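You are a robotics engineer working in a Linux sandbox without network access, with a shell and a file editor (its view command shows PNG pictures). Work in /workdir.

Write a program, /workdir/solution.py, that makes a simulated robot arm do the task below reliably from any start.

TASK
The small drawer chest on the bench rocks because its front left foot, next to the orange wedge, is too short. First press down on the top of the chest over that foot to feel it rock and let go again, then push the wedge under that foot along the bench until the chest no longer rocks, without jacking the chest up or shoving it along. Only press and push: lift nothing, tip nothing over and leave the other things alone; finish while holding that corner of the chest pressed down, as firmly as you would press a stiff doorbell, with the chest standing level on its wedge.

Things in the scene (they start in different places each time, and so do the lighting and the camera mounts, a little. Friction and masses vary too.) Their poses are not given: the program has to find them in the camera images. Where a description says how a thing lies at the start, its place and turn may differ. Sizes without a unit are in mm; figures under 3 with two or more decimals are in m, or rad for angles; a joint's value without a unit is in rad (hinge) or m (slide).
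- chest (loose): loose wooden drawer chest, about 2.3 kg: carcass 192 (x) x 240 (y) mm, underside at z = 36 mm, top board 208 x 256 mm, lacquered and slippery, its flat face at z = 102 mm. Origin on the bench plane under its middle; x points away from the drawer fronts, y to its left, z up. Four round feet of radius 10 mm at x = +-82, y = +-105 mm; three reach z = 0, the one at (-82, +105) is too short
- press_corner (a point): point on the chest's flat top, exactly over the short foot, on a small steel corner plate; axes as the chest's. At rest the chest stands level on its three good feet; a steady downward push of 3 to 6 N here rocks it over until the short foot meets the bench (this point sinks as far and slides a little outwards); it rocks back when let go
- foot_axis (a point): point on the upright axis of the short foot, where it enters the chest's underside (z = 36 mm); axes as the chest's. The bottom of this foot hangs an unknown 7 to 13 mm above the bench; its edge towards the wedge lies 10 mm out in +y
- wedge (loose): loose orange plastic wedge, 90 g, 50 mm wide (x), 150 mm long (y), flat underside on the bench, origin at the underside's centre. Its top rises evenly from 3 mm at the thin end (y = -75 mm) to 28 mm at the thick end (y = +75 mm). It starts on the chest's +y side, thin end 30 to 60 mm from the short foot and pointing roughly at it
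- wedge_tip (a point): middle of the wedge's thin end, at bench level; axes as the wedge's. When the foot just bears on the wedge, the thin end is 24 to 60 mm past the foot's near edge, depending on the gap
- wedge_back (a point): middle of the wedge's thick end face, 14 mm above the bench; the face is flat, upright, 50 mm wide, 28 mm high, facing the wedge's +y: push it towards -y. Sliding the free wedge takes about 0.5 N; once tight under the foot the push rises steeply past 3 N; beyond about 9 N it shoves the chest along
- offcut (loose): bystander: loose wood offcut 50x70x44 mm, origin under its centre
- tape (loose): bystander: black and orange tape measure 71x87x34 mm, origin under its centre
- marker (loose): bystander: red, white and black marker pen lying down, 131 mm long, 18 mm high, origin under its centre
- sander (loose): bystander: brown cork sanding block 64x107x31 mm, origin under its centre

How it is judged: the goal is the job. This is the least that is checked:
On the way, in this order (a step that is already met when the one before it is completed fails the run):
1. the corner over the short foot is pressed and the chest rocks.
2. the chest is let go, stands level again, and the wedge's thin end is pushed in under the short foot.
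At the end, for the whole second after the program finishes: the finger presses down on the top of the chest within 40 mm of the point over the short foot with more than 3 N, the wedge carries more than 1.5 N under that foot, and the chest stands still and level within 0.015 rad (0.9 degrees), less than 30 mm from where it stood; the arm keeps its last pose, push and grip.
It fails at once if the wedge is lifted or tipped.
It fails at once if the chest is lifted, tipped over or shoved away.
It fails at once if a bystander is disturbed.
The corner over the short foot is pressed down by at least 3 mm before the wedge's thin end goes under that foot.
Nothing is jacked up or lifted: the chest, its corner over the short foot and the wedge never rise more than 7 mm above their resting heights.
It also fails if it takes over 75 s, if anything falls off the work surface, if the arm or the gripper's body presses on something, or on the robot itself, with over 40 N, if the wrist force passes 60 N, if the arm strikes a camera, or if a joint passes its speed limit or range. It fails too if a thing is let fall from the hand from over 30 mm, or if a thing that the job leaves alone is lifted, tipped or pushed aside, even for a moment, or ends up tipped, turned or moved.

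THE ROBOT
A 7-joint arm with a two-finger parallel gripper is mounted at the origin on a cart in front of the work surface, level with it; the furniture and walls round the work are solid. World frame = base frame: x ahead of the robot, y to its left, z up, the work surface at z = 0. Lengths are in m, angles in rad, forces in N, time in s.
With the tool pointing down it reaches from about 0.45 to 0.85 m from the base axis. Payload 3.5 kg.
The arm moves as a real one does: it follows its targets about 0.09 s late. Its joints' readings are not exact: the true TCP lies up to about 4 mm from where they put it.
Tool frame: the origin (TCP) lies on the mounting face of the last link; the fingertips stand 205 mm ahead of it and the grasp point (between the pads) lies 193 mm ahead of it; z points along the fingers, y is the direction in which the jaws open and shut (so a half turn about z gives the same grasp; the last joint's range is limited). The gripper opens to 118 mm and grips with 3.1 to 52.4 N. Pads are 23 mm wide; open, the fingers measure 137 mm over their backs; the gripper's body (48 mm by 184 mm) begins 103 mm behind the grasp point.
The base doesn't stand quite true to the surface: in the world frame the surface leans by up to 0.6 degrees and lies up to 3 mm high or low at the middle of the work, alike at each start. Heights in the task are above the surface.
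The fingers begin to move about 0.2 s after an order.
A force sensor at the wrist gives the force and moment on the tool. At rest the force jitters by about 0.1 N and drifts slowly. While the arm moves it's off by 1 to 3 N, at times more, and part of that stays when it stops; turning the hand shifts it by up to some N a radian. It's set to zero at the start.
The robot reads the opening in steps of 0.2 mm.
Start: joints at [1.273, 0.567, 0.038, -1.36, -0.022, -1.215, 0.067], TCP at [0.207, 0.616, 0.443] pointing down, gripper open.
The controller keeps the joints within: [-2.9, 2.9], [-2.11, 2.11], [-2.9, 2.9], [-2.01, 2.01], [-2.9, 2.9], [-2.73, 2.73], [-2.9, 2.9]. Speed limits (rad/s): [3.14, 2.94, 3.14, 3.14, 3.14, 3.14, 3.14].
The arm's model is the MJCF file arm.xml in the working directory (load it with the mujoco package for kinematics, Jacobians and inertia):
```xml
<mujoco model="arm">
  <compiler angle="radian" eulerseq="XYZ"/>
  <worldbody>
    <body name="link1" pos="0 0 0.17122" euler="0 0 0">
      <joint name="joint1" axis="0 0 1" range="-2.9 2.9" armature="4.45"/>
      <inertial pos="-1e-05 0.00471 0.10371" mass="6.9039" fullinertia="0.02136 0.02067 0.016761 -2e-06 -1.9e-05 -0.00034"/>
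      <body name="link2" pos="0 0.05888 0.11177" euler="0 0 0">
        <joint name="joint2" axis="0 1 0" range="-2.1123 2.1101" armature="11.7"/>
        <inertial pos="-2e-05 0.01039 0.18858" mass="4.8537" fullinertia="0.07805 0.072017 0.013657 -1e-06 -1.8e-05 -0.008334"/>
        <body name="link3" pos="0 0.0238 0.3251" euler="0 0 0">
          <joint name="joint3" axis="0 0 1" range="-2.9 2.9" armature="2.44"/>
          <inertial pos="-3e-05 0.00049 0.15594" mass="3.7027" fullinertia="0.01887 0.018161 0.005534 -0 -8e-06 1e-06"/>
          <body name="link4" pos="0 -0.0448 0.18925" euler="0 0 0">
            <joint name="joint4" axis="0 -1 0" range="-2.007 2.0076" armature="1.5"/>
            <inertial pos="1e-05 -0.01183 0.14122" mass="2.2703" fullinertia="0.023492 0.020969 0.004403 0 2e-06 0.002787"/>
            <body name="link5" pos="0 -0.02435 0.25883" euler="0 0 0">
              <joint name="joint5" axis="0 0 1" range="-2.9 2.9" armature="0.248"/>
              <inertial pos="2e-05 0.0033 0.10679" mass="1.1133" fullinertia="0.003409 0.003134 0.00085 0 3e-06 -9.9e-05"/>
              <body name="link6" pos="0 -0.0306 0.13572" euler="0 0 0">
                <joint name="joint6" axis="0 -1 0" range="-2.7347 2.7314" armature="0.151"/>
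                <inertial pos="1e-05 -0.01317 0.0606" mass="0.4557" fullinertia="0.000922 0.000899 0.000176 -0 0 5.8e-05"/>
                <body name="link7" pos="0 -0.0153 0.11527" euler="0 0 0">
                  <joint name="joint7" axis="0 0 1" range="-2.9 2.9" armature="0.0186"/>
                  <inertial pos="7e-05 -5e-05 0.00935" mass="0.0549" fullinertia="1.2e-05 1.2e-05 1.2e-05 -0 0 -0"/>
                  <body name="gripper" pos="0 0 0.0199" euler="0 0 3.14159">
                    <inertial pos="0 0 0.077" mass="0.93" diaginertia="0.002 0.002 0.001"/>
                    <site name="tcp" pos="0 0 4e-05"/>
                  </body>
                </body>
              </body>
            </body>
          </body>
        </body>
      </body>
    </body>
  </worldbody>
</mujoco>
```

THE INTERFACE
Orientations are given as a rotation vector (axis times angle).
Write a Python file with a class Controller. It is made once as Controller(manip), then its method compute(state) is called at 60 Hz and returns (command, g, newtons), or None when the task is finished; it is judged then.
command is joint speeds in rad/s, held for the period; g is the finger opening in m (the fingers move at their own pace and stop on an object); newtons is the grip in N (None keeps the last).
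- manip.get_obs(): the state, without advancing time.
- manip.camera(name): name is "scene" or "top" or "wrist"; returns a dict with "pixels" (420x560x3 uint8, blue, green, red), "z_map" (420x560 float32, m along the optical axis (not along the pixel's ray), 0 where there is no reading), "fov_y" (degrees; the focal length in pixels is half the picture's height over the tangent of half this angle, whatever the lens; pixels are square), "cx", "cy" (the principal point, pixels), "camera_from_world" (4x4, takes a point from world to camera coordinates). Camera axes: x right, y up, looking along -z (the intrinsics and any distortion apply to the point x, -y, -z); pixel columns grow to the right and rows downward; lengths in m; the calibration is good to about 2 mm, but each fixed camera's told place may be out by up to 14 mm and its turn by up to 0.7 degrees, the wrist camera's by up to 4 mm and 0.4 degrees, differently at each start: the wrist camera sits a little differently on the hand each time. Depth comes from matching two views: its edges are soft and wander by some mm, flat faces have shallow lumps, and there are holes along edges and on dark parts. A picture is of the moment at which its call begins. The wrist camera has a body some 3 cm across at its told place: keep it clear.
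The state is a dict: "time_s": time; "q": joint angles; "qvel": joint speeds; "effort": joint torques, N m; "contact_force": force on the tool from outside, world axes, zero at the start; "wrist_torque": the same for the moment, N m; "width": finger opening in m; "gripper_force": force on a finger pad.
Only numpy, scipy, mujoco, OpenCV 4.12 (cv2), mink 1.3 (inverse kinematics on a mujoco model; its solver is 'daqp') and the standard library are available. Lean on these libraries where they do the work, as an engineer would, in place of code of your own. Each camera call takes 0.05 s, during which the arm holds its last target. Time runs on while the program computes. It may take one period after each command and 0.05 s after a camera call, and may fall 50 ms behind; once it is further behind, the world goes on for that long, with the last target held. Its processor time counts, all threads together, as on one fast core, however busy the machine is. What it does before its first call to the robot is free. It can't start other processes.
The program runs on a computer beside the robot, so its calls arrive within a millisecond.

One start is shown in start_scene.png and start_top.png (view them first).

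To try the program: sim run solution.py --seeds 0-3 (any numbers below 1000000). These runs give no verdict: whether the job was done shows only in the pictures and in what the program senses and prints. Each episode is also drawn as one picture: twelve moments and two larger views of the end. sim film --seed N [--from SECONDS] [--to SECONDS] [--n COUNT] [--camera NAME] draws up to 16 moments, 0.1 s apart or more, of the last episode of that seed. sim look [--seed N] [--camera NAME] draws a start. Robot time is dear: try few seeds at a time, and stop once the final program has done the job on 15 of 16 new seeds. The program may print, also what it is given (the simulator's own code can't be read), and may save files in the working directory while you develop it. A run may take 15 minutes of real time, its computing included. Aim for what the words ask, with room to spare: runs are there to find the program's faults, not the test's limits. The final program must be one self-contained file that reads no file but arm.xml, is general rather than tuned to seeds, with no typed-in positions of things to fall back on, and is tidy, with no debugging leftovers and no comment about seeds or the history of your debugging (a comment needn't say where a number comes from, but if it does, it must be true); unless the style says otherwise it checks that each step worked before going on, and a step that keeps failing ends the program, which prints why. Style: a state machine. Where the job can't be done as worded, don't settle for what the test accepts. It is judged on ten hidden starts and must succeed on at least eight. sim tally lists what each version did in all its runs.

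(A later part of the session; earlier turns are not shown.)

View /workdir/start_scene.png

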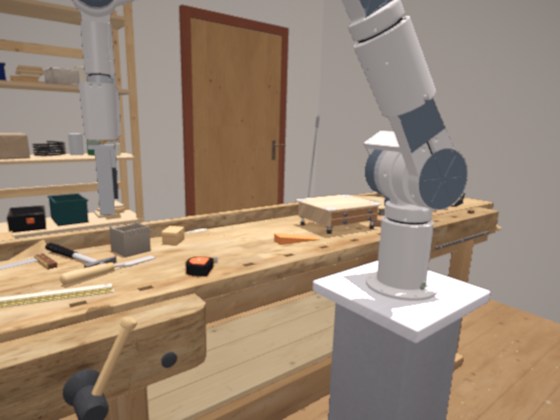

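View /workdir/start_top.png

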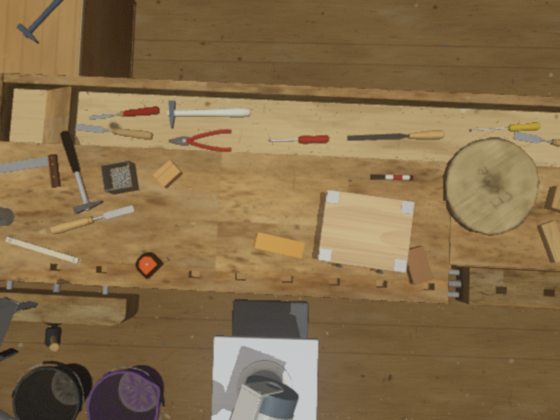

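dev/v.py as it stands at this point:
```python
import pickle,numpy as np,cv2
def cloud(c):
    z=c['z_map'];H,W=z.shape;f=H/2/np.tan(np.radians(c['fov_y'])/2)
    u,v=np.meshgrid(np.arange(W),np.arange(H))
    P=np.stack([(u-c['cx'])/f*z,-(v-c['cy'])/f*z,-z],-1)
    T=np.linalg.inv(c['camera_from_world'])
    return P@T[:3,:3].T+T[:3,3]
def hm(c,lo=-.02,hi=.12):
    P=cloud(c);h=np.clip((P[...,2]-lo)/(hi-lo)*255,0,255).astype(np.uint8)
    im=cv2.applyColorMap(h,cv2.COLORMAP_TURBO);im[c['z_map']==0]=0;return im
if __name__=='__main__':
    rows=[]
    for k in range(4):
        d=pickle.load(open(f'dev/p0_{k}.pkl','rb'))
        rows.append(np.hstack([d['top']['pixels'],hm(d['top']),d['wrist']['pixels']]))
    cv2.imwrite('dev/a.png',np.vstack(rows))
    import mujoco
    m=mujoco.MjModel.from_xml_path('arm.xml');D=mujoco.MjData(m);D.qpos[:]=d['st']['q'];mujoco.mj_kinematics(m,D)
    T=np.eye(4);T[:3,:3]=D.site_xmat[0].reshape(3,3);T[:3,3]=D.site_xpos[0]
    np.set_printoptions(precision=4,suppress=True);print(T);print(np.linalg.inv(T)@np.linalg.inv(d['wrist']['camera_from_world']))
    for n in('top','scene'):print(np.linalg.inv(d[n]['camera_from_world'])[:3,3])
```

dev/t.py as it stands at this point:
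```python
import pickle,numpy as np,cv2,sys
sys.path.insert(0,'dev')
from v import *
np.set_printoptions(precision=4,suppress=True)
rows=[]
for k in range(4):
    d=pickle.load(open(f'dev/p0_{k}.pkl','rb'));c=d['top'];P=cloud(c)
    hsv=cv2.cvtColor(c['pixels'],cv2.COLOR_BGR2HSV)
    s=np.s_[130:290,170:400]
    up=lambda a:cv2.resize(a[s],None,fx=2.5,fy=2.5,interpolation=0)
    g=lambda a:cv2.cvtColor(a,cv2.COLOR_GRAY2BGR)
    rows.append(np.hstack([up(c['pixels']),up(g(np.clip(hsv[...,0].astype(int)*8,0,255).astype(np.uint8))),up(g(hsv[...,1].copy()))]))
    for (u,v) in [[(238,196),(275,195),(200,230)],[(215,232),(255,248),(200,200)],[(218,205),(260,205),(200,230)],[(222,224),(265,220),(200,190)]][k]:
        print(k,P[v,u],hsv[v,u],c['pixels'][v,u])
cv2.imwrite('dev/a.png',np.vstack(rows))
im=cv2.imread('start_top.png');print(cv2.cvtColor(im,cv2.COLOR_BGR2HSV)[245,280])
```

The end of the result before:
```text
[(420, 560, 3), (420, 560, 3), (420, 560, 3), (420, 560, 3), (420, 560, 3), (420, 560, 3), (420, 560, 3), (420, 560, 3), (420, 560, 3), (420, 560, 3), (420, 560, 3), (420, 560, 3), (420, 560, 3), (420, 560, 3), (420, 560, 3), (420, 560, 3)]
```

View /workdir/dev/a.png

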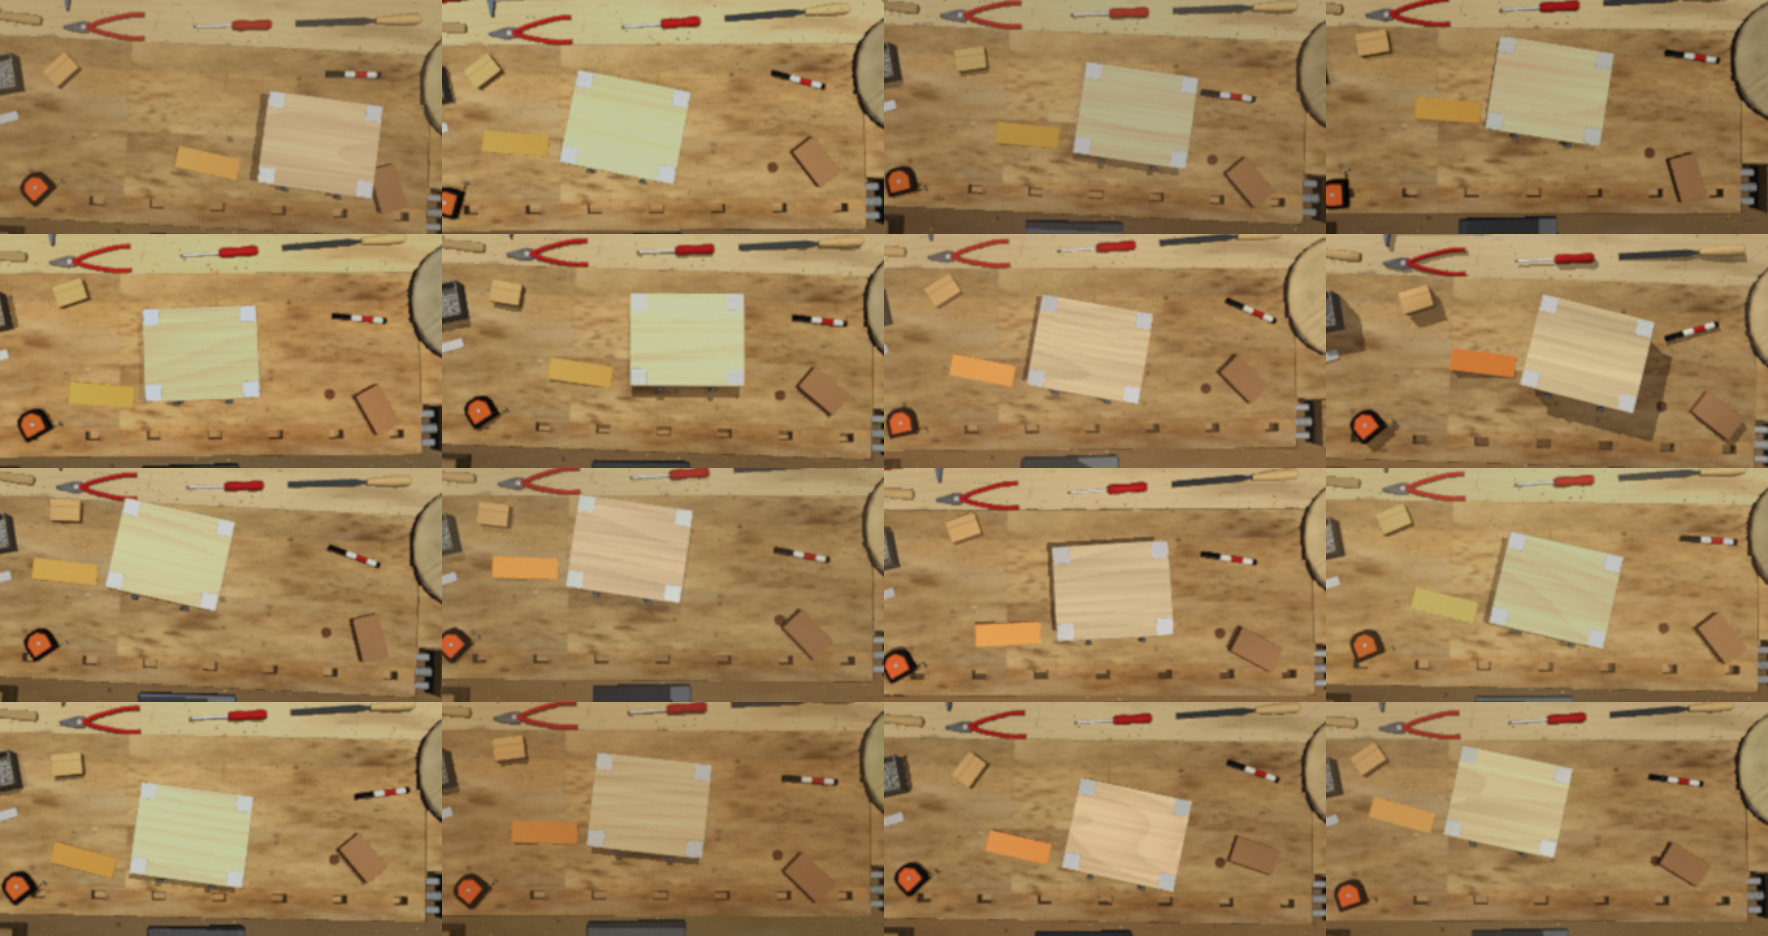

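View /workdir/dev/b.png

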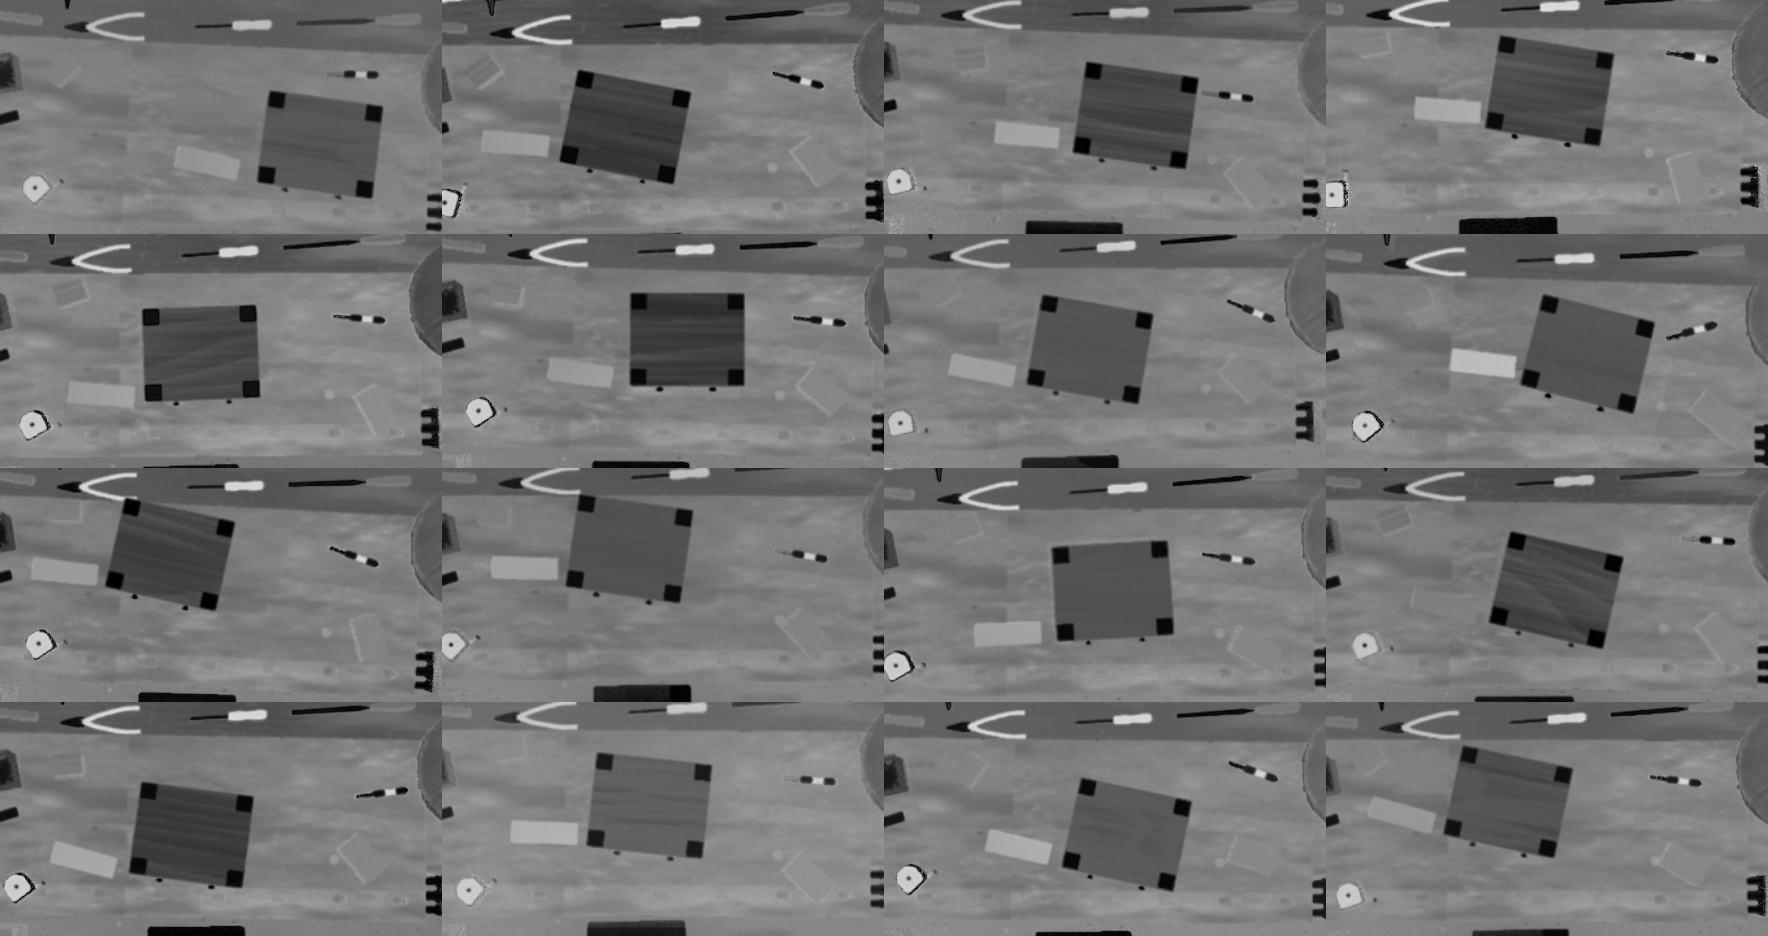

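```bash
cd /workdir; cat > dev/probe2.py <<'E'
import pickle, os, numpy as np, cv2, mujoco, mink
from scipy.spatial.transform import Rotation, Slerp
DT=1/60
def cloud(c):
    z=c['z_map'];H,W=z.shape;f=H/2/np.tan(np.radians(c['fov_y'])/2)
    u,v=np.meshgrid(np.arange(W),np.arange(H))
    P=np.stack([(u-c['cx'])/f*z,-(v-c['cy'])/f*z,-z],-1)
    T=np.linalg.inv(c['camera_from_world'])
    return P@T[:3,:3].T+T[:3,3]
def chest(c,top=True):
    P=cloud(c);m=((abs(P[...,2]-.102)<.03)&(c['z_map']>0)).astype(np.uint8)
    m=cv2.morphologyEx(m,cv2.MORPH_OPEN,np.ones((3,3)))
    n,l,s,_=cv2.connectedComponentsWithStats(m);best=None
    for i in range(1,n):
        if s[i,4]<1000: continue
        (x,y),(a,b),t=cv2.minAreaRect(P[l==i][:,:2].astype(np.float32))
        if a>b:a,b,t=b,a,t+90
        e=abs(a-.208)+abs(b-.256)
        if best is None or e<best[0]:best=(e,x,y,np.radians((t+90)%180-90))
    return best
class Controller:
    def __init__(s,manip):
        s.m=manip
        spec=mujoco.MjSpec.from_file('arm.xml');spec.body('gripper').add_site(name='tip',pos=[0,0,.205])
        s.model=spec.compile();s.cfg=mink.Configuration(s.model);s.meas=mink.Configuration(s.model)
        s.task=mink.FrameTask('tip','site',1.,.3,lm_damping=1e-3);s.post=mink.PostureTask(s.model,[0,0,.01,0,0,0,0]);s.post.set_target(np.zeros(7))
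        s.post.gain=.02
        s.lim=[mink.ConfigurationLimit(s.model,min_distance_from_limits=.03),mink.VelocityLimit(s.model,{f'joint{i}':1.5 for i in range(1,8)})]
        s.g=.118;s.log=[];s.pics={};s.gen=s.run();s.ph=''
    def compute(s,st):
        s.st=st
        try: v=next(s.gen)
        except StopIteration:
            k=len([f for f in os.listdir('/workdir/dev') if f.startswith('p2_')])
            pickle.dump((s.log,s.pics),open(f'/workdir/dev/p2_{k}.pkl','wb'));return None
        s.log.append((s.ph,st,s.p.copy(),s.tip(),s.cfg.q.copy()))
        return v,s.g,20.
    def tip(s):
        s.meas.update(s.st['q']);return s.meas.get_transform_frame_to_world('tip','site').translation()
    def step(s):
        s.task.set_target(mink.SE3.from_rotation_and_translation(mink.SO3.from_matrix(s.R.as_matrix()),s.p))
        v=mink.solve_ik(s.cfg,[s.task,s.post],DT,'daqp',1e-6,limits=s.lim);s.cfg.integrate_inplace(v,DT);return v
    def move(s,p,R,T):
        p0=s.p.copy();sl=Slerp([0,1],Rotation.concatenate([s.R,R]));n=int(T/DT)
        for i in range(1,n+1):
            u=i/n;u=u**3*(10-15*u+6*u*u);s.p=p0+(p-p0)*u;s.R=sl(min(u,1));yield s.step()
    def wait(s,T):
        for i in range(int(T/DT)):yield s.step()
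    def run(s):
        s.cfg.update(s.st['q']);T=s.cfg.get_transform_frame_to_world('tip','site');s.p=T.translation();s.R=Rotation.from_matrix(T.rotation().as_matrix())
        c=s.pics['top']=s.m.camera('top');e,x,y,t=chest(c);print(e,x,y,t)
        Rc=Rotation.from_euler('z',t);o=np.array([x,y,0]);W=lambda *p:o+Rc.apply(p)
        def ori(p):
            for tilt in np.radians(np.arange(0,30.)):
                R=Rc*Rotation.from_euler('y',tilt)*Rotation.from_matrix([[0,1,0],[1,0,0],[0,0,-1]])
                if np.linalg.norm(p-R.apply([0,0,.34])-[0,0,.283])>.52:break
            print('tilt',np.degrees(tilt));return R
        s.ph='look';p=W(-.06,.19,.24);yield from s.move(p,ori(p),3.)
        yield from s.wait(.5);s.pics['look']=s.m.camera('wrist');yield from s.wait(.2);s.pics['look2']=s.m.camera('wrist')
        s.g=0;s.ph='over';p=W(-.082,.105,.102);R=ori(p);yield from s.move(p+[0,0,.025],R,2.);yield from s.wait(.6)
        s.pics['over']=s.m.camera('wrist')
        f0=s.st['contact_force'].copy();s.ph='down';d=np.array([0,0,-1.]);out=Rc.apply([-105/133,82/133,0])*.79
        for i in range(600):
            f=s.st['contact_force']-f0
            if f[2]>10:break
            s.p=s.p+(d+(out if f[2]>2 else 0))*.006*DT;yield s.step()
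        s.ph='hold';yield from s.wait(1.);s.pics['held']=s.m.camera('wrist')
        s.ph='up'
        for i in range(200):
            f=s.st['contact_force']-f0
            s.p=s.p-(d+(out if f[2]>2 else 0))*.008*DT;yield s.step()
        s.ph='end';yield from s.wait(.5);s.pics['after']=s.m.camera('wrist')
E
sim run dev/probe2.py --seeds 1,15 || sim run dev/probe2.py --seeds 1-1; ls pics dev
```

```text
seed 1: ran (18.75 s)
  peaks (forces smoothed over 0.04 s; joint_speed as a share of its limit): {'wrist_N': 13.57, 'joint_speed': 0.31}
  printed:
    0.0012463558912277073 0.554690957069397 -0.10447220504283905 0.04531918703982493
    tilt 0.0
    tilt 5.0
seed 15: ran (18.82 s)
  peaks (forces smoothed over 0.04 s; joint_speed as a share of its limit): {'wrist_N': 13.91, 'joint_speed': 0.24}
  printed:
    0.007277236938476567 0.5078190565109253 -0.07918950915336609 -0.22546361736027182
    tilt 0.0
    tilt 8.0
seed 1 drawn, picture: /workdir/pics/film_6_1.png
seed 15 drawn, picture: /workdir/pics/film_6_15.png
2 run
dev:
a.png
b.png
p0_0.pkl
p0_1.pkl
p0_2.pkl
p0_3.pkl
p2_0.pkl
p2_1.pkl
probe.py
probe2.py
t.py
v.py

pics:
film_6_1.png
film_6_15.png
look_1.png
look_10.png
look_11.png
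look_12.png
look_13.png
look_14.png
look_15.png
look_16.png
look_2.png
look_3.png
look_4.png
look_5.png
look_6.png
look_7.png
look_8.png
look_9.png
```

```bash
cd /workdir; cat > dev/t.py <<'E'
import pickle,numpy as np,cv2,sys
sys.path.insert(0,'dev')
from v import *
np.set_printoptions(precision=2,suppress=True,linewidth=160)
rows=[]
for k in range(2):
    log,p=pickle.load(open(f'dev/p2_{k}.pkl','rb'))
    rows.append(np.hstack([p['look']['pixels'],hm(p['look'],-.01,.04),hm(p['look'],.08,.12)]))
    rows.append(np.hstack([p['over']['pixels'],p['held']['pixels'],hm(p['over'],0,.25)]))
    for i,(ph,st,pc,pm,qc) in enumerate(log):
        if i%(30 if ph in('look','over') else 10)==0: print(ph,'%.2f'%st['time_s'],pc*1000,(pm-pc)*1000,st['contact_force'],(st['q']-qc)*1000 if k==0 else '')
cv2.imwrite('dev/a.png',np.vstack(rows))
E
python dev/t.py
```

View /workdir/dev/a.png

View /workdir/pics/film_6_15.png

```text
look 0.00 [207.3  615.76 237.29] [-0.  0. -0.] [0. 0. 0.] [-0.45 -0.13  0.76 -0.17 -0.43  0.02  0.34]
look 0.55 [218.12 595.07 237.4 ] [-7.35 10.68 -0.45] [-0.06  1.56  0.58] [ 13.99  14.31   3.55  23.87  -2.33 -10.62  18.32]
look 1.05 [268.14 499.44 237.89] [-14.47  26.34   0.8 ] [-1.18  0.43  1.32] [ 40.78  28.01   1.61  47.54  -1.39 -18.27  56.12]
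look 1.55 [349.63 343.63 238.68] [-18.32  34.62   1.28] [0.4  1.87 0.24] [ 72.81  19.24   0.73  31.48  -0.87 -10.05  92.71]
look 2.05 [429.9  190.16 239.45] [-14.78  28.32   1.35] [0.93 1.46 0.43] [68.65 -4.52 -0.05 -2.34 -0.71  0.31 85.52]
look 2.55 [477.12  99.87 239.91] [-8.17 11.25  1.26] [ 1.45  1.75 -0.7 ] [ 28.   -15.22  -0.52 -17.95  -0.64  10.21  35.51]
look 3.05 [486.14  82.61 240.  ] [-0.16  0.08  0.59] [ 1.48  1.45 -0.02] [ 0.71 -2.05 -0.42 -1.27 -0.13  1.39  0.6 ]
look 3.55 [486.14  82.61 240.  ] [0.26 0.06 0.61] [1.56 2.02 0.15] [ 0.39 -0.94 -0.34  0.39 -0.08  0.13 -0.08]
over 4.15 [485.59  79.96 236.51] [1.01 1.41 3.56] [1.57 1.79 0.14] [ 3.   -3.11 -0.28  5.83 -0.67 -6.01  3.43]
over 4.65 [480.13  54.1  202.49] [ 2.18  7.09 10.22] [2.61 0.95 0.43] [ 14.15 -11.62  -0.08  13.94  -0.85 -16.85  14.57]
over 5.15 [472.05  15.81 152.13] [1.77 6.8  9.35] [1.81 1.2  0.2 ] [ 13.44 -13.87   0.04   9.1    0.72 -15.12  13.55]
over 5.65 [468.14  -2.72 127.76] [0.52 2.15 2.14] [ 2.01  1.65 -1.11] [ 2.62 -3.63 -0.02  1.85  3.45 -3.01  2.69]
over 6.15 [468.02  -3.29 127.  ] [0.51 0.13 0.62] [ 1.63  1.74 -0.3 ] [ 0.14 -1.04 -0.11  0.57  0.3   0.06 -0.08]
down 6.53 [468.02  -3.29 126.7 ] [0.53 0.04 0.93] [ 1.46  1.8  -0.44] [ 0.18 -1.48 -0.14  0.87 -0.02 -0.67 -0.08]
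down 6.70 [468.02  -3.29 125.7 ] [0.96 0.05 1.35] [1.53 1.24 0.09] [ 0.18 -1.84 -0.16  1.81 -0.05 -1.31 -0.1 ]
down 6.87 [468.02  -3.29 124.7 ] [0.25 0.01 0.95] [ 2.04  1.99 -0.46] [ 0.19 -1.51 -0.16  0.8  -0.04 -1.42 -0.1 ]
down 7.03 [468.02  -3.29 123.7 ] [0.38 0.02 1.06] [ 2.2   1.76 -0.36] [ 0.21 -1.66 -0.18  0.98 -0.04 -1.42 -0.09]
down 7.20 [468.02  -3.29 122.7 ] [0.42 0.02 1.1 ] [ 1.57  1.6  -0.4 ] [ 0.21 -1.71 -0.2   1.02 -0.05 -1.42 -0.09]
down 7.37 [468.02  -3.29 121.7 ] [0.44 0.02 1.11] [1.45 1.49 0.01] [ 0.22 -1.72 -0.21  1.06 -0.03 -1.42 -0.08]
down 7.53 [468.02  -3.29 120.7 ] [0.44 0.01 1.12] [ 1.51  1.6  -0.53] [ 0.22 -1.73 -0.21  1.05 -0.05 -1.42 -0.1 ]
down 7.70 [468.02  -3.29 119.7 ] [0.44 0.01 1.12] [ 1.87  1.43 -0.2 ] [ 0.22 -1.73 -0.22  1.05 -0.04 -1.43 -0.09]
down 7.87 [468.02  -3.29 118.7 ] [0.44 0.01 1.11] [ 1.71  1.71 -0.17] [ 0.21 -1.73 -0.21  1.05 -0.04 -1.43 -0.08]
down 8.03 [468.02  -3.29 117.7 ] [ 0.44 -0.35  1.12] [ 1.84  1.6  -0.18] [-0.55 -1.73 -0.21  1.05 -0.06 -1.43 -0.09]
down 8.20 [468.02  -3.29 116.7 ] [ 0.45 -0.36  1.12] [ 2.04  2.05 -0.34] [-0.56 -1.73 -0.22  1.05 -0.06 -1.43 -0.07]
down 8.37 [468.02  -3.29 115.7 ] [ 0.44 -0.35  1.12] [1.5  1.55 0.11] [-0.56 -1.74 -0.21  1.03 -0.05 -1.43 -0.07]
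down 8.53 [468.02  -3.29 114.7 ] [ 0.45 -0.36  1.11] [ 1.56  1.67 -0.16] [-0.57 -1.74 -0.21  1.04 -0.06 -1.42 -0.06]
down 8.70 [468.02  -3.29 113.7 ] [ 0.45 -0.36  1.12] [ 1.61  1.69 -0.34] [-0.56 -1.74 -0.22  1.04 -0.06 -1.43 -0.06]
down 8.87 [468.02  -3.29 112.7 ] [ 0.45 -0.36  1.11] [ 1.46  1.59 -0.03] [-0.56 -1.74 -0.22  1.04 -0.06 -1.42 -0.05]
down 9.03 [468.02  -3.29 111.7 ] [ 0.45 -0.36  1.12] [ 1.89  1.41 -0.48] [-0.56 -1.75 -0.22  1.04 -0.06 -1.43 -0.04]
down 9.20 [468.02  -3.29 110.7 ] [ 0.46 -0.36  1.11] [ 1.95  1.7  -0.08] [-0.56 -1.74 -0.22  1.03 -0.08 -1.42 -0.05]
down 9.37 [468.02  -3.29 109.7 ] [ 0.45 -0.37  1.11] [ 1.83  1.55 -0.13] [-0.57 -1.75 -0.23  1.02 -0.07 -1.41 -0.03]
down 9.53 [468.02  -3.29 108.7 ] [ 0.46 -0.36  1.12] [ 1.59  1.7  -0.35] [-0.55 -1.76 -0.22  1.03 -0.09 -1.41 -0.03]
down 9.70 [468.02  -3.29 107.7 ] [ 0.46 -0.37  1.11] [1.97 1.73 0.  ] [-0.56 -1.75 -0.22  1.02 -0.09 -1.43 -0.03]
down 9.87 [468.02  -3.29 106.7 ] [ 0.46 -0.36  1.12] [ 1.81  1.53 -0.19] [-0.56 -1.76 -0.22  1.03 -0.1  -1.42 -0.02]
down 10.03 [468.02  -3.29 105.7 ] [ 0.46 -0.37  1.11] [ 1.79  1.58 -0.35] [-0.55 -1.75 -0.23  1.02 -0.1  -1.43 -0.01]
down 10.20 [468.02  -3.29 104.7 ] [ 0.46 -0.37  1.12] [2.09 1.59 0.09] [-0.56 -1.77 -0.22  1.01 -0.1  -1.42 -0.01]
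down 10.37 [468.02  -3.29 103.7 ] [ 0.47 -0.37  1.12] [ 1.88  1.51 -0.23] [-0.55 -1.77 -0.22  1.01 -0.11 -1.41 -0.01]
down 10.53 [468.02  -3.29 102.7 ] [ 0.47 -0.37  1.12] [ 2.05  1.63 -0.46] [-0.56 -1.77 -0.22  1.01 -0.11 -1.41  0.01]
down 10.70 [468.02  -3.29 101.7 ] [ 0.47 -0.38  1.12] [ 1.88  1.61 -0.1 ] [-0.57 -1.77 -0.23  1.01 -0.12 -1.42  0.01]
down 10.87 [468.02  -3.29 100.7 ] [ 0.48 -0.37  1.12] [ 1.67  1.79 -0.29] [-0.56 -1.78 -0.23  1.01 -0.11 -1.41  0.02]
down 11.03 [467.63  -3.02  99.7 ] [ 0.67 -0.63  1.23] [1.08 3.1  2.86] [-1.14 -1.48 -0.19  1.98 -0.16 -2.5  -0.52]
down 11.20 [466.99  -2.56  98.7 ] [ 0.79 -0.8   1.23] [1.1  1.63 2.67] [-1.4  -1.45 -0.24  2.04 -0.34 -2.28 -1.42]
down 11.37 [466.34  -2.1   97.7 ] [ 0.75 -0.71  1.12] [1.36 0.76 2.27] [-1.1  -1.3  -0.26  1.91 -0.5  -2.09 -1.26]
down 11.53 [465.7   -1.64  96.7 ] [ 0.85 -0.61  1.12] [1.39 0.23 2.07] [-0.81 -1.27 -0.26  1.96 -0.63 -1.91 -0.89]
down 11.70 [465.18  -1.28  95.7 ] [ 0.79 -0.46  1.12] [1.09 0.4  1.58] [-0.45 -1.44 -0.26  1.66 -0.74 -1.65 -0.54]
down 11.87 [464.53  -0.82  94.7 ] [ 0.84 -0.52  1.13] [0.81 0.89 2.22] [-0.54 -1.29 -0.24  1.95 -0.87 -2.   -0.62]
down 12.03 [463.89  -0.36  93.7 ] [ 0.87 -0.55  1.12] [1.51 0.61 2.07] [-0.55 -1.27 -0.25  1.95 -0.99 -1.93 -0.57]
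down 12.20 [463.37   0.    92.7 ] [ 0.81 -0.54  1.14] [0.99 1.42 2.14] [-0.48 -1.37 -0.23  1.83 -1.09 -1.96 -0.5 ]
down 12.37 [462.73   0.46  91.7 ] [ 0.85 -0.6   1.12] [0.78 1.09 2.05] [-0.53 -1.28 -0.25  1.93 -1.24 -2.   -0.55]
hold 12.53 [462.21   0.83  90.9 ] [ 1.16 -0.75  1.35] [ 0.69 -1.42 10.37] [-0.66 -1.63 -0.34  2.19 -1.48 -1.82 -0.27]
hold 12.70 [462.21   0.83  90.9 ] [ 1.13 -0.7   1.23] [ 0.57 -1.85 13.17] [-0.52 -1.66 -0.37  1.69 -1.5  -0.98  0.11]
hold 12.87 [462.21   0.83  90.9 ] [ 1.13 -0.71  1.23] [ 0.52 -1.87 13.07] [-0.52 -1.66 -0.38  1.69 -1.5  -0.97  0.13]
hold 13.03 [462.21   0.83  90.9 ] [ 1.13 -0.7   1.23] [ 0.64 -1.76 13.09] [-0.51 -1.65 -0.38  1.7  -1.49 -0.96  0.12]
hold 13.20 [462.21   0.83  90.9 ] [ 1.13 -0.71  1.22] [ 0.5  -2.04 13.16] [-0.53 -1.65 -0.37  1.69 -1.5  -0.96  0.13]
hold 13.37 [462.21   0.83  90.9 ] [ 1.12 -0.71  1.23] [ 0.76 -1.84 13.24] [-0.52 -1.66 -0.39  1.68 -1.51 -0.97  0.12]
up 13.58 [462.38   0.71  91.17] [ 0.96 -0.59  0.96] [ 0.34 -1.94 13.1 ] [-0.26 -1.45 -0.39  1.04 -1.46 -0.09  0.37]
up 13.75 [463.24   0.1   92.5 ] [ 0.11  0.02 -0.37] [ 0.53 -1.89 13.17] [ 1.11 -0.41 -0.39 -2.24 -1.29  4.24  1.57]
up 13.92 [464.1   -0.51  93.83] [-0.77  0.64 -1.71] [ 0.55 -1.71 13.16] [ 2.49  0.61 -0.39 -5.56 -1.1   8.55  2.8 ]
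up 14.08 [464.96  -1.13  95.17] [-1.7   1.25 -2.97] [ 3.12 -1.92  9.96] [ 3.83  1.63 -0.37 -8.6  -0.91 12.13  3.95]
up 14.25 [465.82  -1.74  96.5 ] [-2.71  1.98 -3.65] [2.28 1.37 1.71] [ 5.24  2.72 -0.25 -9.4  -0.58 11.27  3.1 ]
up 14.42 [466.34  -2.1   97.83] [-2.33  2.15 -3.29] [0.72 1.74 1.69] [ 5.44  4.15 -0.24 -5.44 -0.45  5.66  1.82]
up 14.58 [467.2   -2.71  99.17] [-1.34  1.35 -1.95] [0.15 3.86 3.25] [ 3.4   2.41 -0.2  -3.29 -0.21  3.54  1.28]
up 14.75 [468.06  -3.33 100.5 ] [-0.41  0.63 -0.77] [0.93 3.15 3.22] [ 1.65  0.42 -0.2  -2.16 -0.05  3.1   0.99]
up 14.92 [468.92  -3.94 101.83] [-0.1   0.31 -0.5 ] [0.89 3.03 1.84] [ 0.87  0.01 -0.22 -1.77  0.11  3.11  0.85]
up 15.08 [468.92  -3.94 103.17] [ 0.53 -0.25 -0.57] [ 1.87  1.3  -0.33] [-0.38  0.91 -0.24 -0.33  0.07  2.72  0.13]
up 15.25 [468.92  -3.94 104.5 ] [ 0.49 -0.25 -0.35] [ 1.78  1.72 -0.83] [-0.39  0.51 -0.24 -0.26  0.08  2.26  0.04]
up 15.42 [468.92  -3.94 105.83] [ 0.48 -0.25 -0.28] [ 2.1   1.44 -0.26] [-0.38  0.38 -0.23 -0.21  0.08  2.06  0.02]
up 15.58 [468.92  -3.94 107.17] [ 0.47 -0.24 -0.26] [ 1.55  1.2  -0.77] [-0.38  0.38 -0.23 -0.17  0.09  1.96  0.01]
up 15.75 [468.92  -3.94 108.5 ] [ 0.45 -0.24 -0.26] [ 1.53  1.98 -0.93] [-0.39  0.37 -0.23 -0.17  0.1   1.92 -0.  ]
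up 15.92 [468.92  -3.94 109.83] [ 0.46 -0.25 -0.25] [ 1.79  1.87 -0.65] [-0.39  0.36 -0.24 -0.16  0.09  1.91 -0.01]
up 16.08 [468.92  -3.94 111.17] [ 0.45 -0.24 -0.25] [ 1.55  1.19 -0.66] [-0.39  0.35 -0.23 -0.18  0.1   1.91 -0.01]
up 16.25 [468.92  -3.94 112.5 ] [ 0.45 -0.24 -0.25] [ 1.62  1.69 -0.62] [-0.38  0.35 -0.23 -0.18  0.11  1.9  -0.02]
up 16.42 [468.92  -3.94 113.83] [ 0.43 -0.24 -0.26] [ 1.75  1.63 -0.55] [-0.39  0.35 -0.23 -0.2   0.11  1.89 -0.03]
up 16.58 [468.92  -3.94 115.17] [ 0.45 -0.24 -0.25] [ 1.68  1.62 -0.6 ] [-0.38  0.34 -0.22 -0.18  0.12  1.9  -0.04]
up 16.75 [468.92  -3.94 116.5 ] [ 0.44 -0.24 -0.26] [ 1.42  1.79 -0.08] [-0.38  0.35 -0.22 -0.2   0.12  1.9  -0.04]
end 16.92 [468.92  -3.94 117.57] [ 0.44 -0.23  0.01] [ 2.02  1.57 -0.29] [-0.38 -0.07 -0.22  0.04  0.13  1.24 -0.05]
end 17.08 [468.92  -3.94 117.57] [ 0.49 -0.23  0.62] [ 1.63  1.45 -0.42] [-0.38 -1.03 -0.22  0.55  0.12  0.   -0.05]
end 17.25 [468.92  -3.94 117.57] [ 0.48 -0.24  0.62] [ 1.81  1.6  -0.48] [-0.39 -1.02 -0.23  0.55  0.12 -0.02 -0.05]
look 0.00 [207.31 615.76 237.3 ] [-0.  0. -0.] [0. 0. 0.] 
look 0.55 [218.35 596.5  237.4 ] [-7.41 10.08 -0.46] [-0.77  0.71  0.21] 
look 1.05 [269.38 507.47 237.89] [-14.29  24.28   0.82] [-0.08  0.88 -1.08] 
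look 1.55 [352.53 362.42 238.68] [-18.39  31.91   1.25] [ 2.   -0.71 -0.18] 
look 2.05 [434.42 219.54 239.46] [-14.93  25.95   1.31] [-0.04  0.37  1.33] 
look 2.55 [482.61 135.48 239.91] [-8.13  9.9   1.37] [-1.13 -0.41  0.15] 
look 3.05 [491.81 119.42 240.  ] [-0.    0.05  0.58] [-0.17 -0.08  0.45] 
look 3.55 [491.81 119.42 240.  ] [0.26 0.06 0.62] [-0.16  0.11  0.24] 
over 4.15 [490.57 117.01 236.51] [1.68 1.5  3.64] [-0.31  0.27  0.16] 
over 4.65 [478.39  93.55 202.49] [ 3.91  6.44 10.21] [ 0.28  0.36 -0.03] 
over 5.15 [460.36  58.81 152.13] [3.55 6.04 9.37] [-0.76  0.21  0.13] 
over 5.65 [451.64  42.01 127.76] [1.04 1.14 2.23] [-0.08  0.34 -0.17] 
over 6.15 [451.37  41.48 127.  ] [0.51 0.02 0.6 ] [-0.38  0.04  0.37] 
down 6.53 [451.37  41.48 126.7 ] [0.51 0.02 0.9 ] [-0.73  0.03  0.24] 
down 6.70 [451.37  41.48 125.7 ] [0.93 0.04 1.31] [-0.1  -0.01  0.58] 
down 6.87 [451.37  41.48 124.7 ] [ 0.24 -0.07  0.93] [-0.38  0.37  0.27] 
down 7.03 [451.37  41.48 123.7 ] [ 0.39 -0.08  1.05] [-0.44  0.18  0.29] 
down 7.20 [451.37  41.48 122.7 ] [ 0.44 -0.1   1.09] [ 0.02 -0.27  0.23] 
down 7.37 [451.37  41.48 121.7 ] [0.4  0.13 1.08] [-0.41 -0.26  0.42] 
down 7.53 [451.37  41.48 120.7 ] [0.42 0.09 1.08] [-0.51  0.43  0.68] 
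down 7.70 [451.37  41.48 119.7 ] [0.43 0.08 1.09] [-0.34  0.3   0.31] 
down 7.87 [451.37  41.48 118.7 ] [0.43 0.03 1.09] [-0.03 -0.66  0.39] 
down 8.03 [451.37  41.48 117.7 ] [0.44 0.01 1.09] [-0.38  0.11  0.44] 
down 8.20 [451.37  41.48 116.7 ] [ 0.46 -0.03  1.1 ] [-0.33  0.22  0.53] 
down 8.37 [451.37  41.48 115.7 ] [ 0.46 -0.06  1.09] [-0.34  0.27  0.4 ] 
down 8.53 [451.37  41.48 114.7 ] [ 0.47 -0.09  1.1 ] [-0.27  0.14  0.32] 
down 8.70 [451.37  41.48 113.7 ] [ 0.51 -0.46  1.1 ] [-0.52  0.13  0.22] 
down 8.87 [451.37  41.48 112.7 ] [ 0.45 -0.23  1.08] [-0.39  0.09  0.53] 
down 9.03 [451.37  41.48 111.7 ] [ 0.48 -0.26  1.09] [-0.17 -0.06  0.23] 
down 9.20 [451.37  41.48 110.7 ] [ 0.48 -0.3   1.09] [-0.33  0.11  0.43] 
down 9.37 [451.37  41.48 109.7 ] [ 0.48 -0.32  1.09] [-0.32  0.36  0.22] 
down 9.53 [451.37  41.48 108.7 ] [ 0.49 -0.36  1.09] [-0.37  0.15  0.31] 
down 9.70 [451.37  41.48 107.7 ] [ 0.5  -0.39  1.09] [-0.32  0.23 -0.13] 
down 9.87 [451.37  41.48 106.7 ] [ 0.5  -0.42  1.1 ] [-0.59  0.48  0.39] 
down 10.03 [451.37  41.48 105.7 ] [ 0.52 -0.47  1.1 ] [-0.01  0.11  0.45] 
down 10.20 [451.37  41.48 104.7 ] [ 0.47 -0.23  1.08] [-0.34  0.56  0.37] 
down 10.37 [451.37  41.48 103.7 ] [ 0.48 -0.26  1.09] [-0.27  0.18  0.33] 
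down 10.53 [451.37  41.48 102.7 ] [ 0.49 -0.3   1.09] [-0.53  0.3   0.25] 
down 10.70 [451.37  41.48 101.7 ] [ 0.49 -0.34  1.09] [ 0.02 -0.03  0.3 ] 
down 10.87 [451.37  41.48 100.7 ] [ 0.5  -0.36  1.09] [-0.5   0.16  0.12] 
down 11.03 [450.97  41.98  99.7 ] [ 0.67 -0.63  1.26] [-1.59  2.62  4.01] 
down 11.20 [450.47  42.59  98.7 ] [ 0.78 -0.95  1.26] [-1.25  2.3   5.07] 
down 11.37 [449.97  43.2   97.7 ] [ 0.67 -0.77  1.1 ] [-1.34  0.38  3.94] 
down 11.53 [449.47  43.82  96.7 ] [ 0.63 -0.7   1.06] [-1.48  0.68  3.91] 
down 11.70 [448.97  44.43  95.7 ] [ 0.62 -0.62  1.06] [-1.64 -0.41  3.6 ] 
down 11.87 [448.47  45.05  94.7 ] [ 0.62 -0.55  1.03] [-1.49 -0.54  3.29] 
down 12.03 [447.97  45.66  93.7 ] [ 0.68 -0.51  1.05] [-2.04 -0.44  3.21] 
down 12.20 [447.48  46.28  92.7 ] [ 0.75 -0.46  1.06] [-1.66 -0.88  3.26] 
down 12.37 [446.98  46.89  91.7 ] [ 0.81 -0.44  1.06] [-1.46 -0.34  2.97] 
down 12.53 [446.48  47.5   90.7 ] [ 0.97 -0.61  1.26] [-1.1  -2.54  8.06] 
hold 12.70 [446.38  47.63  90.5 ] [ 1.01 -0.59  1.18] [-1.2  -4.78 13.31] 
hold 12.87 [446.38  47.63  90.5 ] [ 1.   -0.6   1.17] [-1.42 -4.99 13.5 ] 
hold 13.03 [446.38  47.63  90.5 ] [ 1.02 -0.59  1.18] [-1.29 -4.81 13.33] 
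hold 13.20 [446.38  47.63  90.5 ] [ 1.01 -0.6   1.18] [-1.38 -4.79 13.63] 
hold 13.37 [446.38  47.63  90.5 ] [ 1.01 -0.6   1.18] [-1.41 -4.79 13.57] 
hold 13.53 [446.38  47.63  90.5 ] [ 1.01 -0.59  1.18] [-1.31 -4.85 13.41] 
up 13.75 [446.91  46.97  91.57] [0.48 0.06 0.11] [-1.15 -4.87 13.72] 
up 13.92 [447.58  46.15  92.9 ] [-0.19  0.87 -1.23] [-1.52 -4.82 13.4 ] 
up 14.08 [448.24  45.33  94.23] [-0.85  1.7  -2.55] [-0.77 -4.83 13.11] 
up 14.25 [448.91  44.51  95.57] [-1.73  2.55 -3.8 ] [ 1.91 -3.73  9.87] 
up 14.42 [449.51  43.78  96.9 ] [-2.8   3.41 -4.58] [0.67 0.39 2.15] 
up 14.58 [449.57  43.7   98.23] [-2.    2.12 -3.46] [-0.32 -0.56  1.63] 
up 14.75 [449.77  43.45  99.57] [-0.68  1.21 -1.48] [-0.07 -1.7   2.24] 
up 14.92 [450.04  43.12 100.9 ] [-0.03  0.83 -0.72] [ 0.09 -1.16  1.57] 
up 15.08 [450.1   43.04 102.23] [ 0.35  0.21 -0.51] [ 0.53 -0.13  0.4 ] 
up 15.25 [450.1   43.04 103.57] [ 0.15  0.24 -0.51] [-0.39  0.24  0.07] 
up 15.42 [450.1   43.04 104.9 ] [ 0.36 -0.03 -0.36] [0.12 0.01 0.48] 
up 15.58 [450.1   43.04 106.23] [ 0.42 -0.05 -0.31] [-0.35 -0.21  0.26] 
up 15.75 [450.1   43.04 107.57] [ 0.44 -0.06 -0.29] [-0.06  0.02 -0.35] 
up 15.92 [450.1   43.04 108.9 ] [ 0.45 -0.06 -0.29] [-0.26 -0.3   0.21] 
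up 16.08 [450.1   43.04 110.23] [ 0.46 -0.07 -0.27] [-0.49  0.54  0.15] 
up 16.25 [450.1   43.04 111.57] [ 0.46 -0.07 -0.27] [-0.02  0.41 -0.08] 
up 16.42 [450.1   43.04 112.9 ] [ 0.45 -0.07 -0.28] [-0.29  0.45  0.01] 
up 16.58 [450.1   43.04 114.23] [ 0.46 -0.07 -0.28] [-0.42 -0.05  0.16] 
up 16.75 [450.1   43.04 115.57] [ 0.46 -0.07 -0.27] [-0.37  0.14  0.18] 
up 16.92 [450.1   43.04 116.9 ] [ 0.45 -0.07 -0.28] [-0.43 -0.24  0.14] 
end 17.08 [450.1   43.04 117.17] [ 0.52 -0.06  0.56] [-0.15  0.03  0.21] 
end 17.25 [450.1   43.04 117.17] [ 0.5  -0.06  0.6 ] [-0.11  0.13  0.02] 
end 17.42 [450.1   43.04 117.17] [ 0.49 -0.07  0.59] [-0.21 -0.17  0.11]
```

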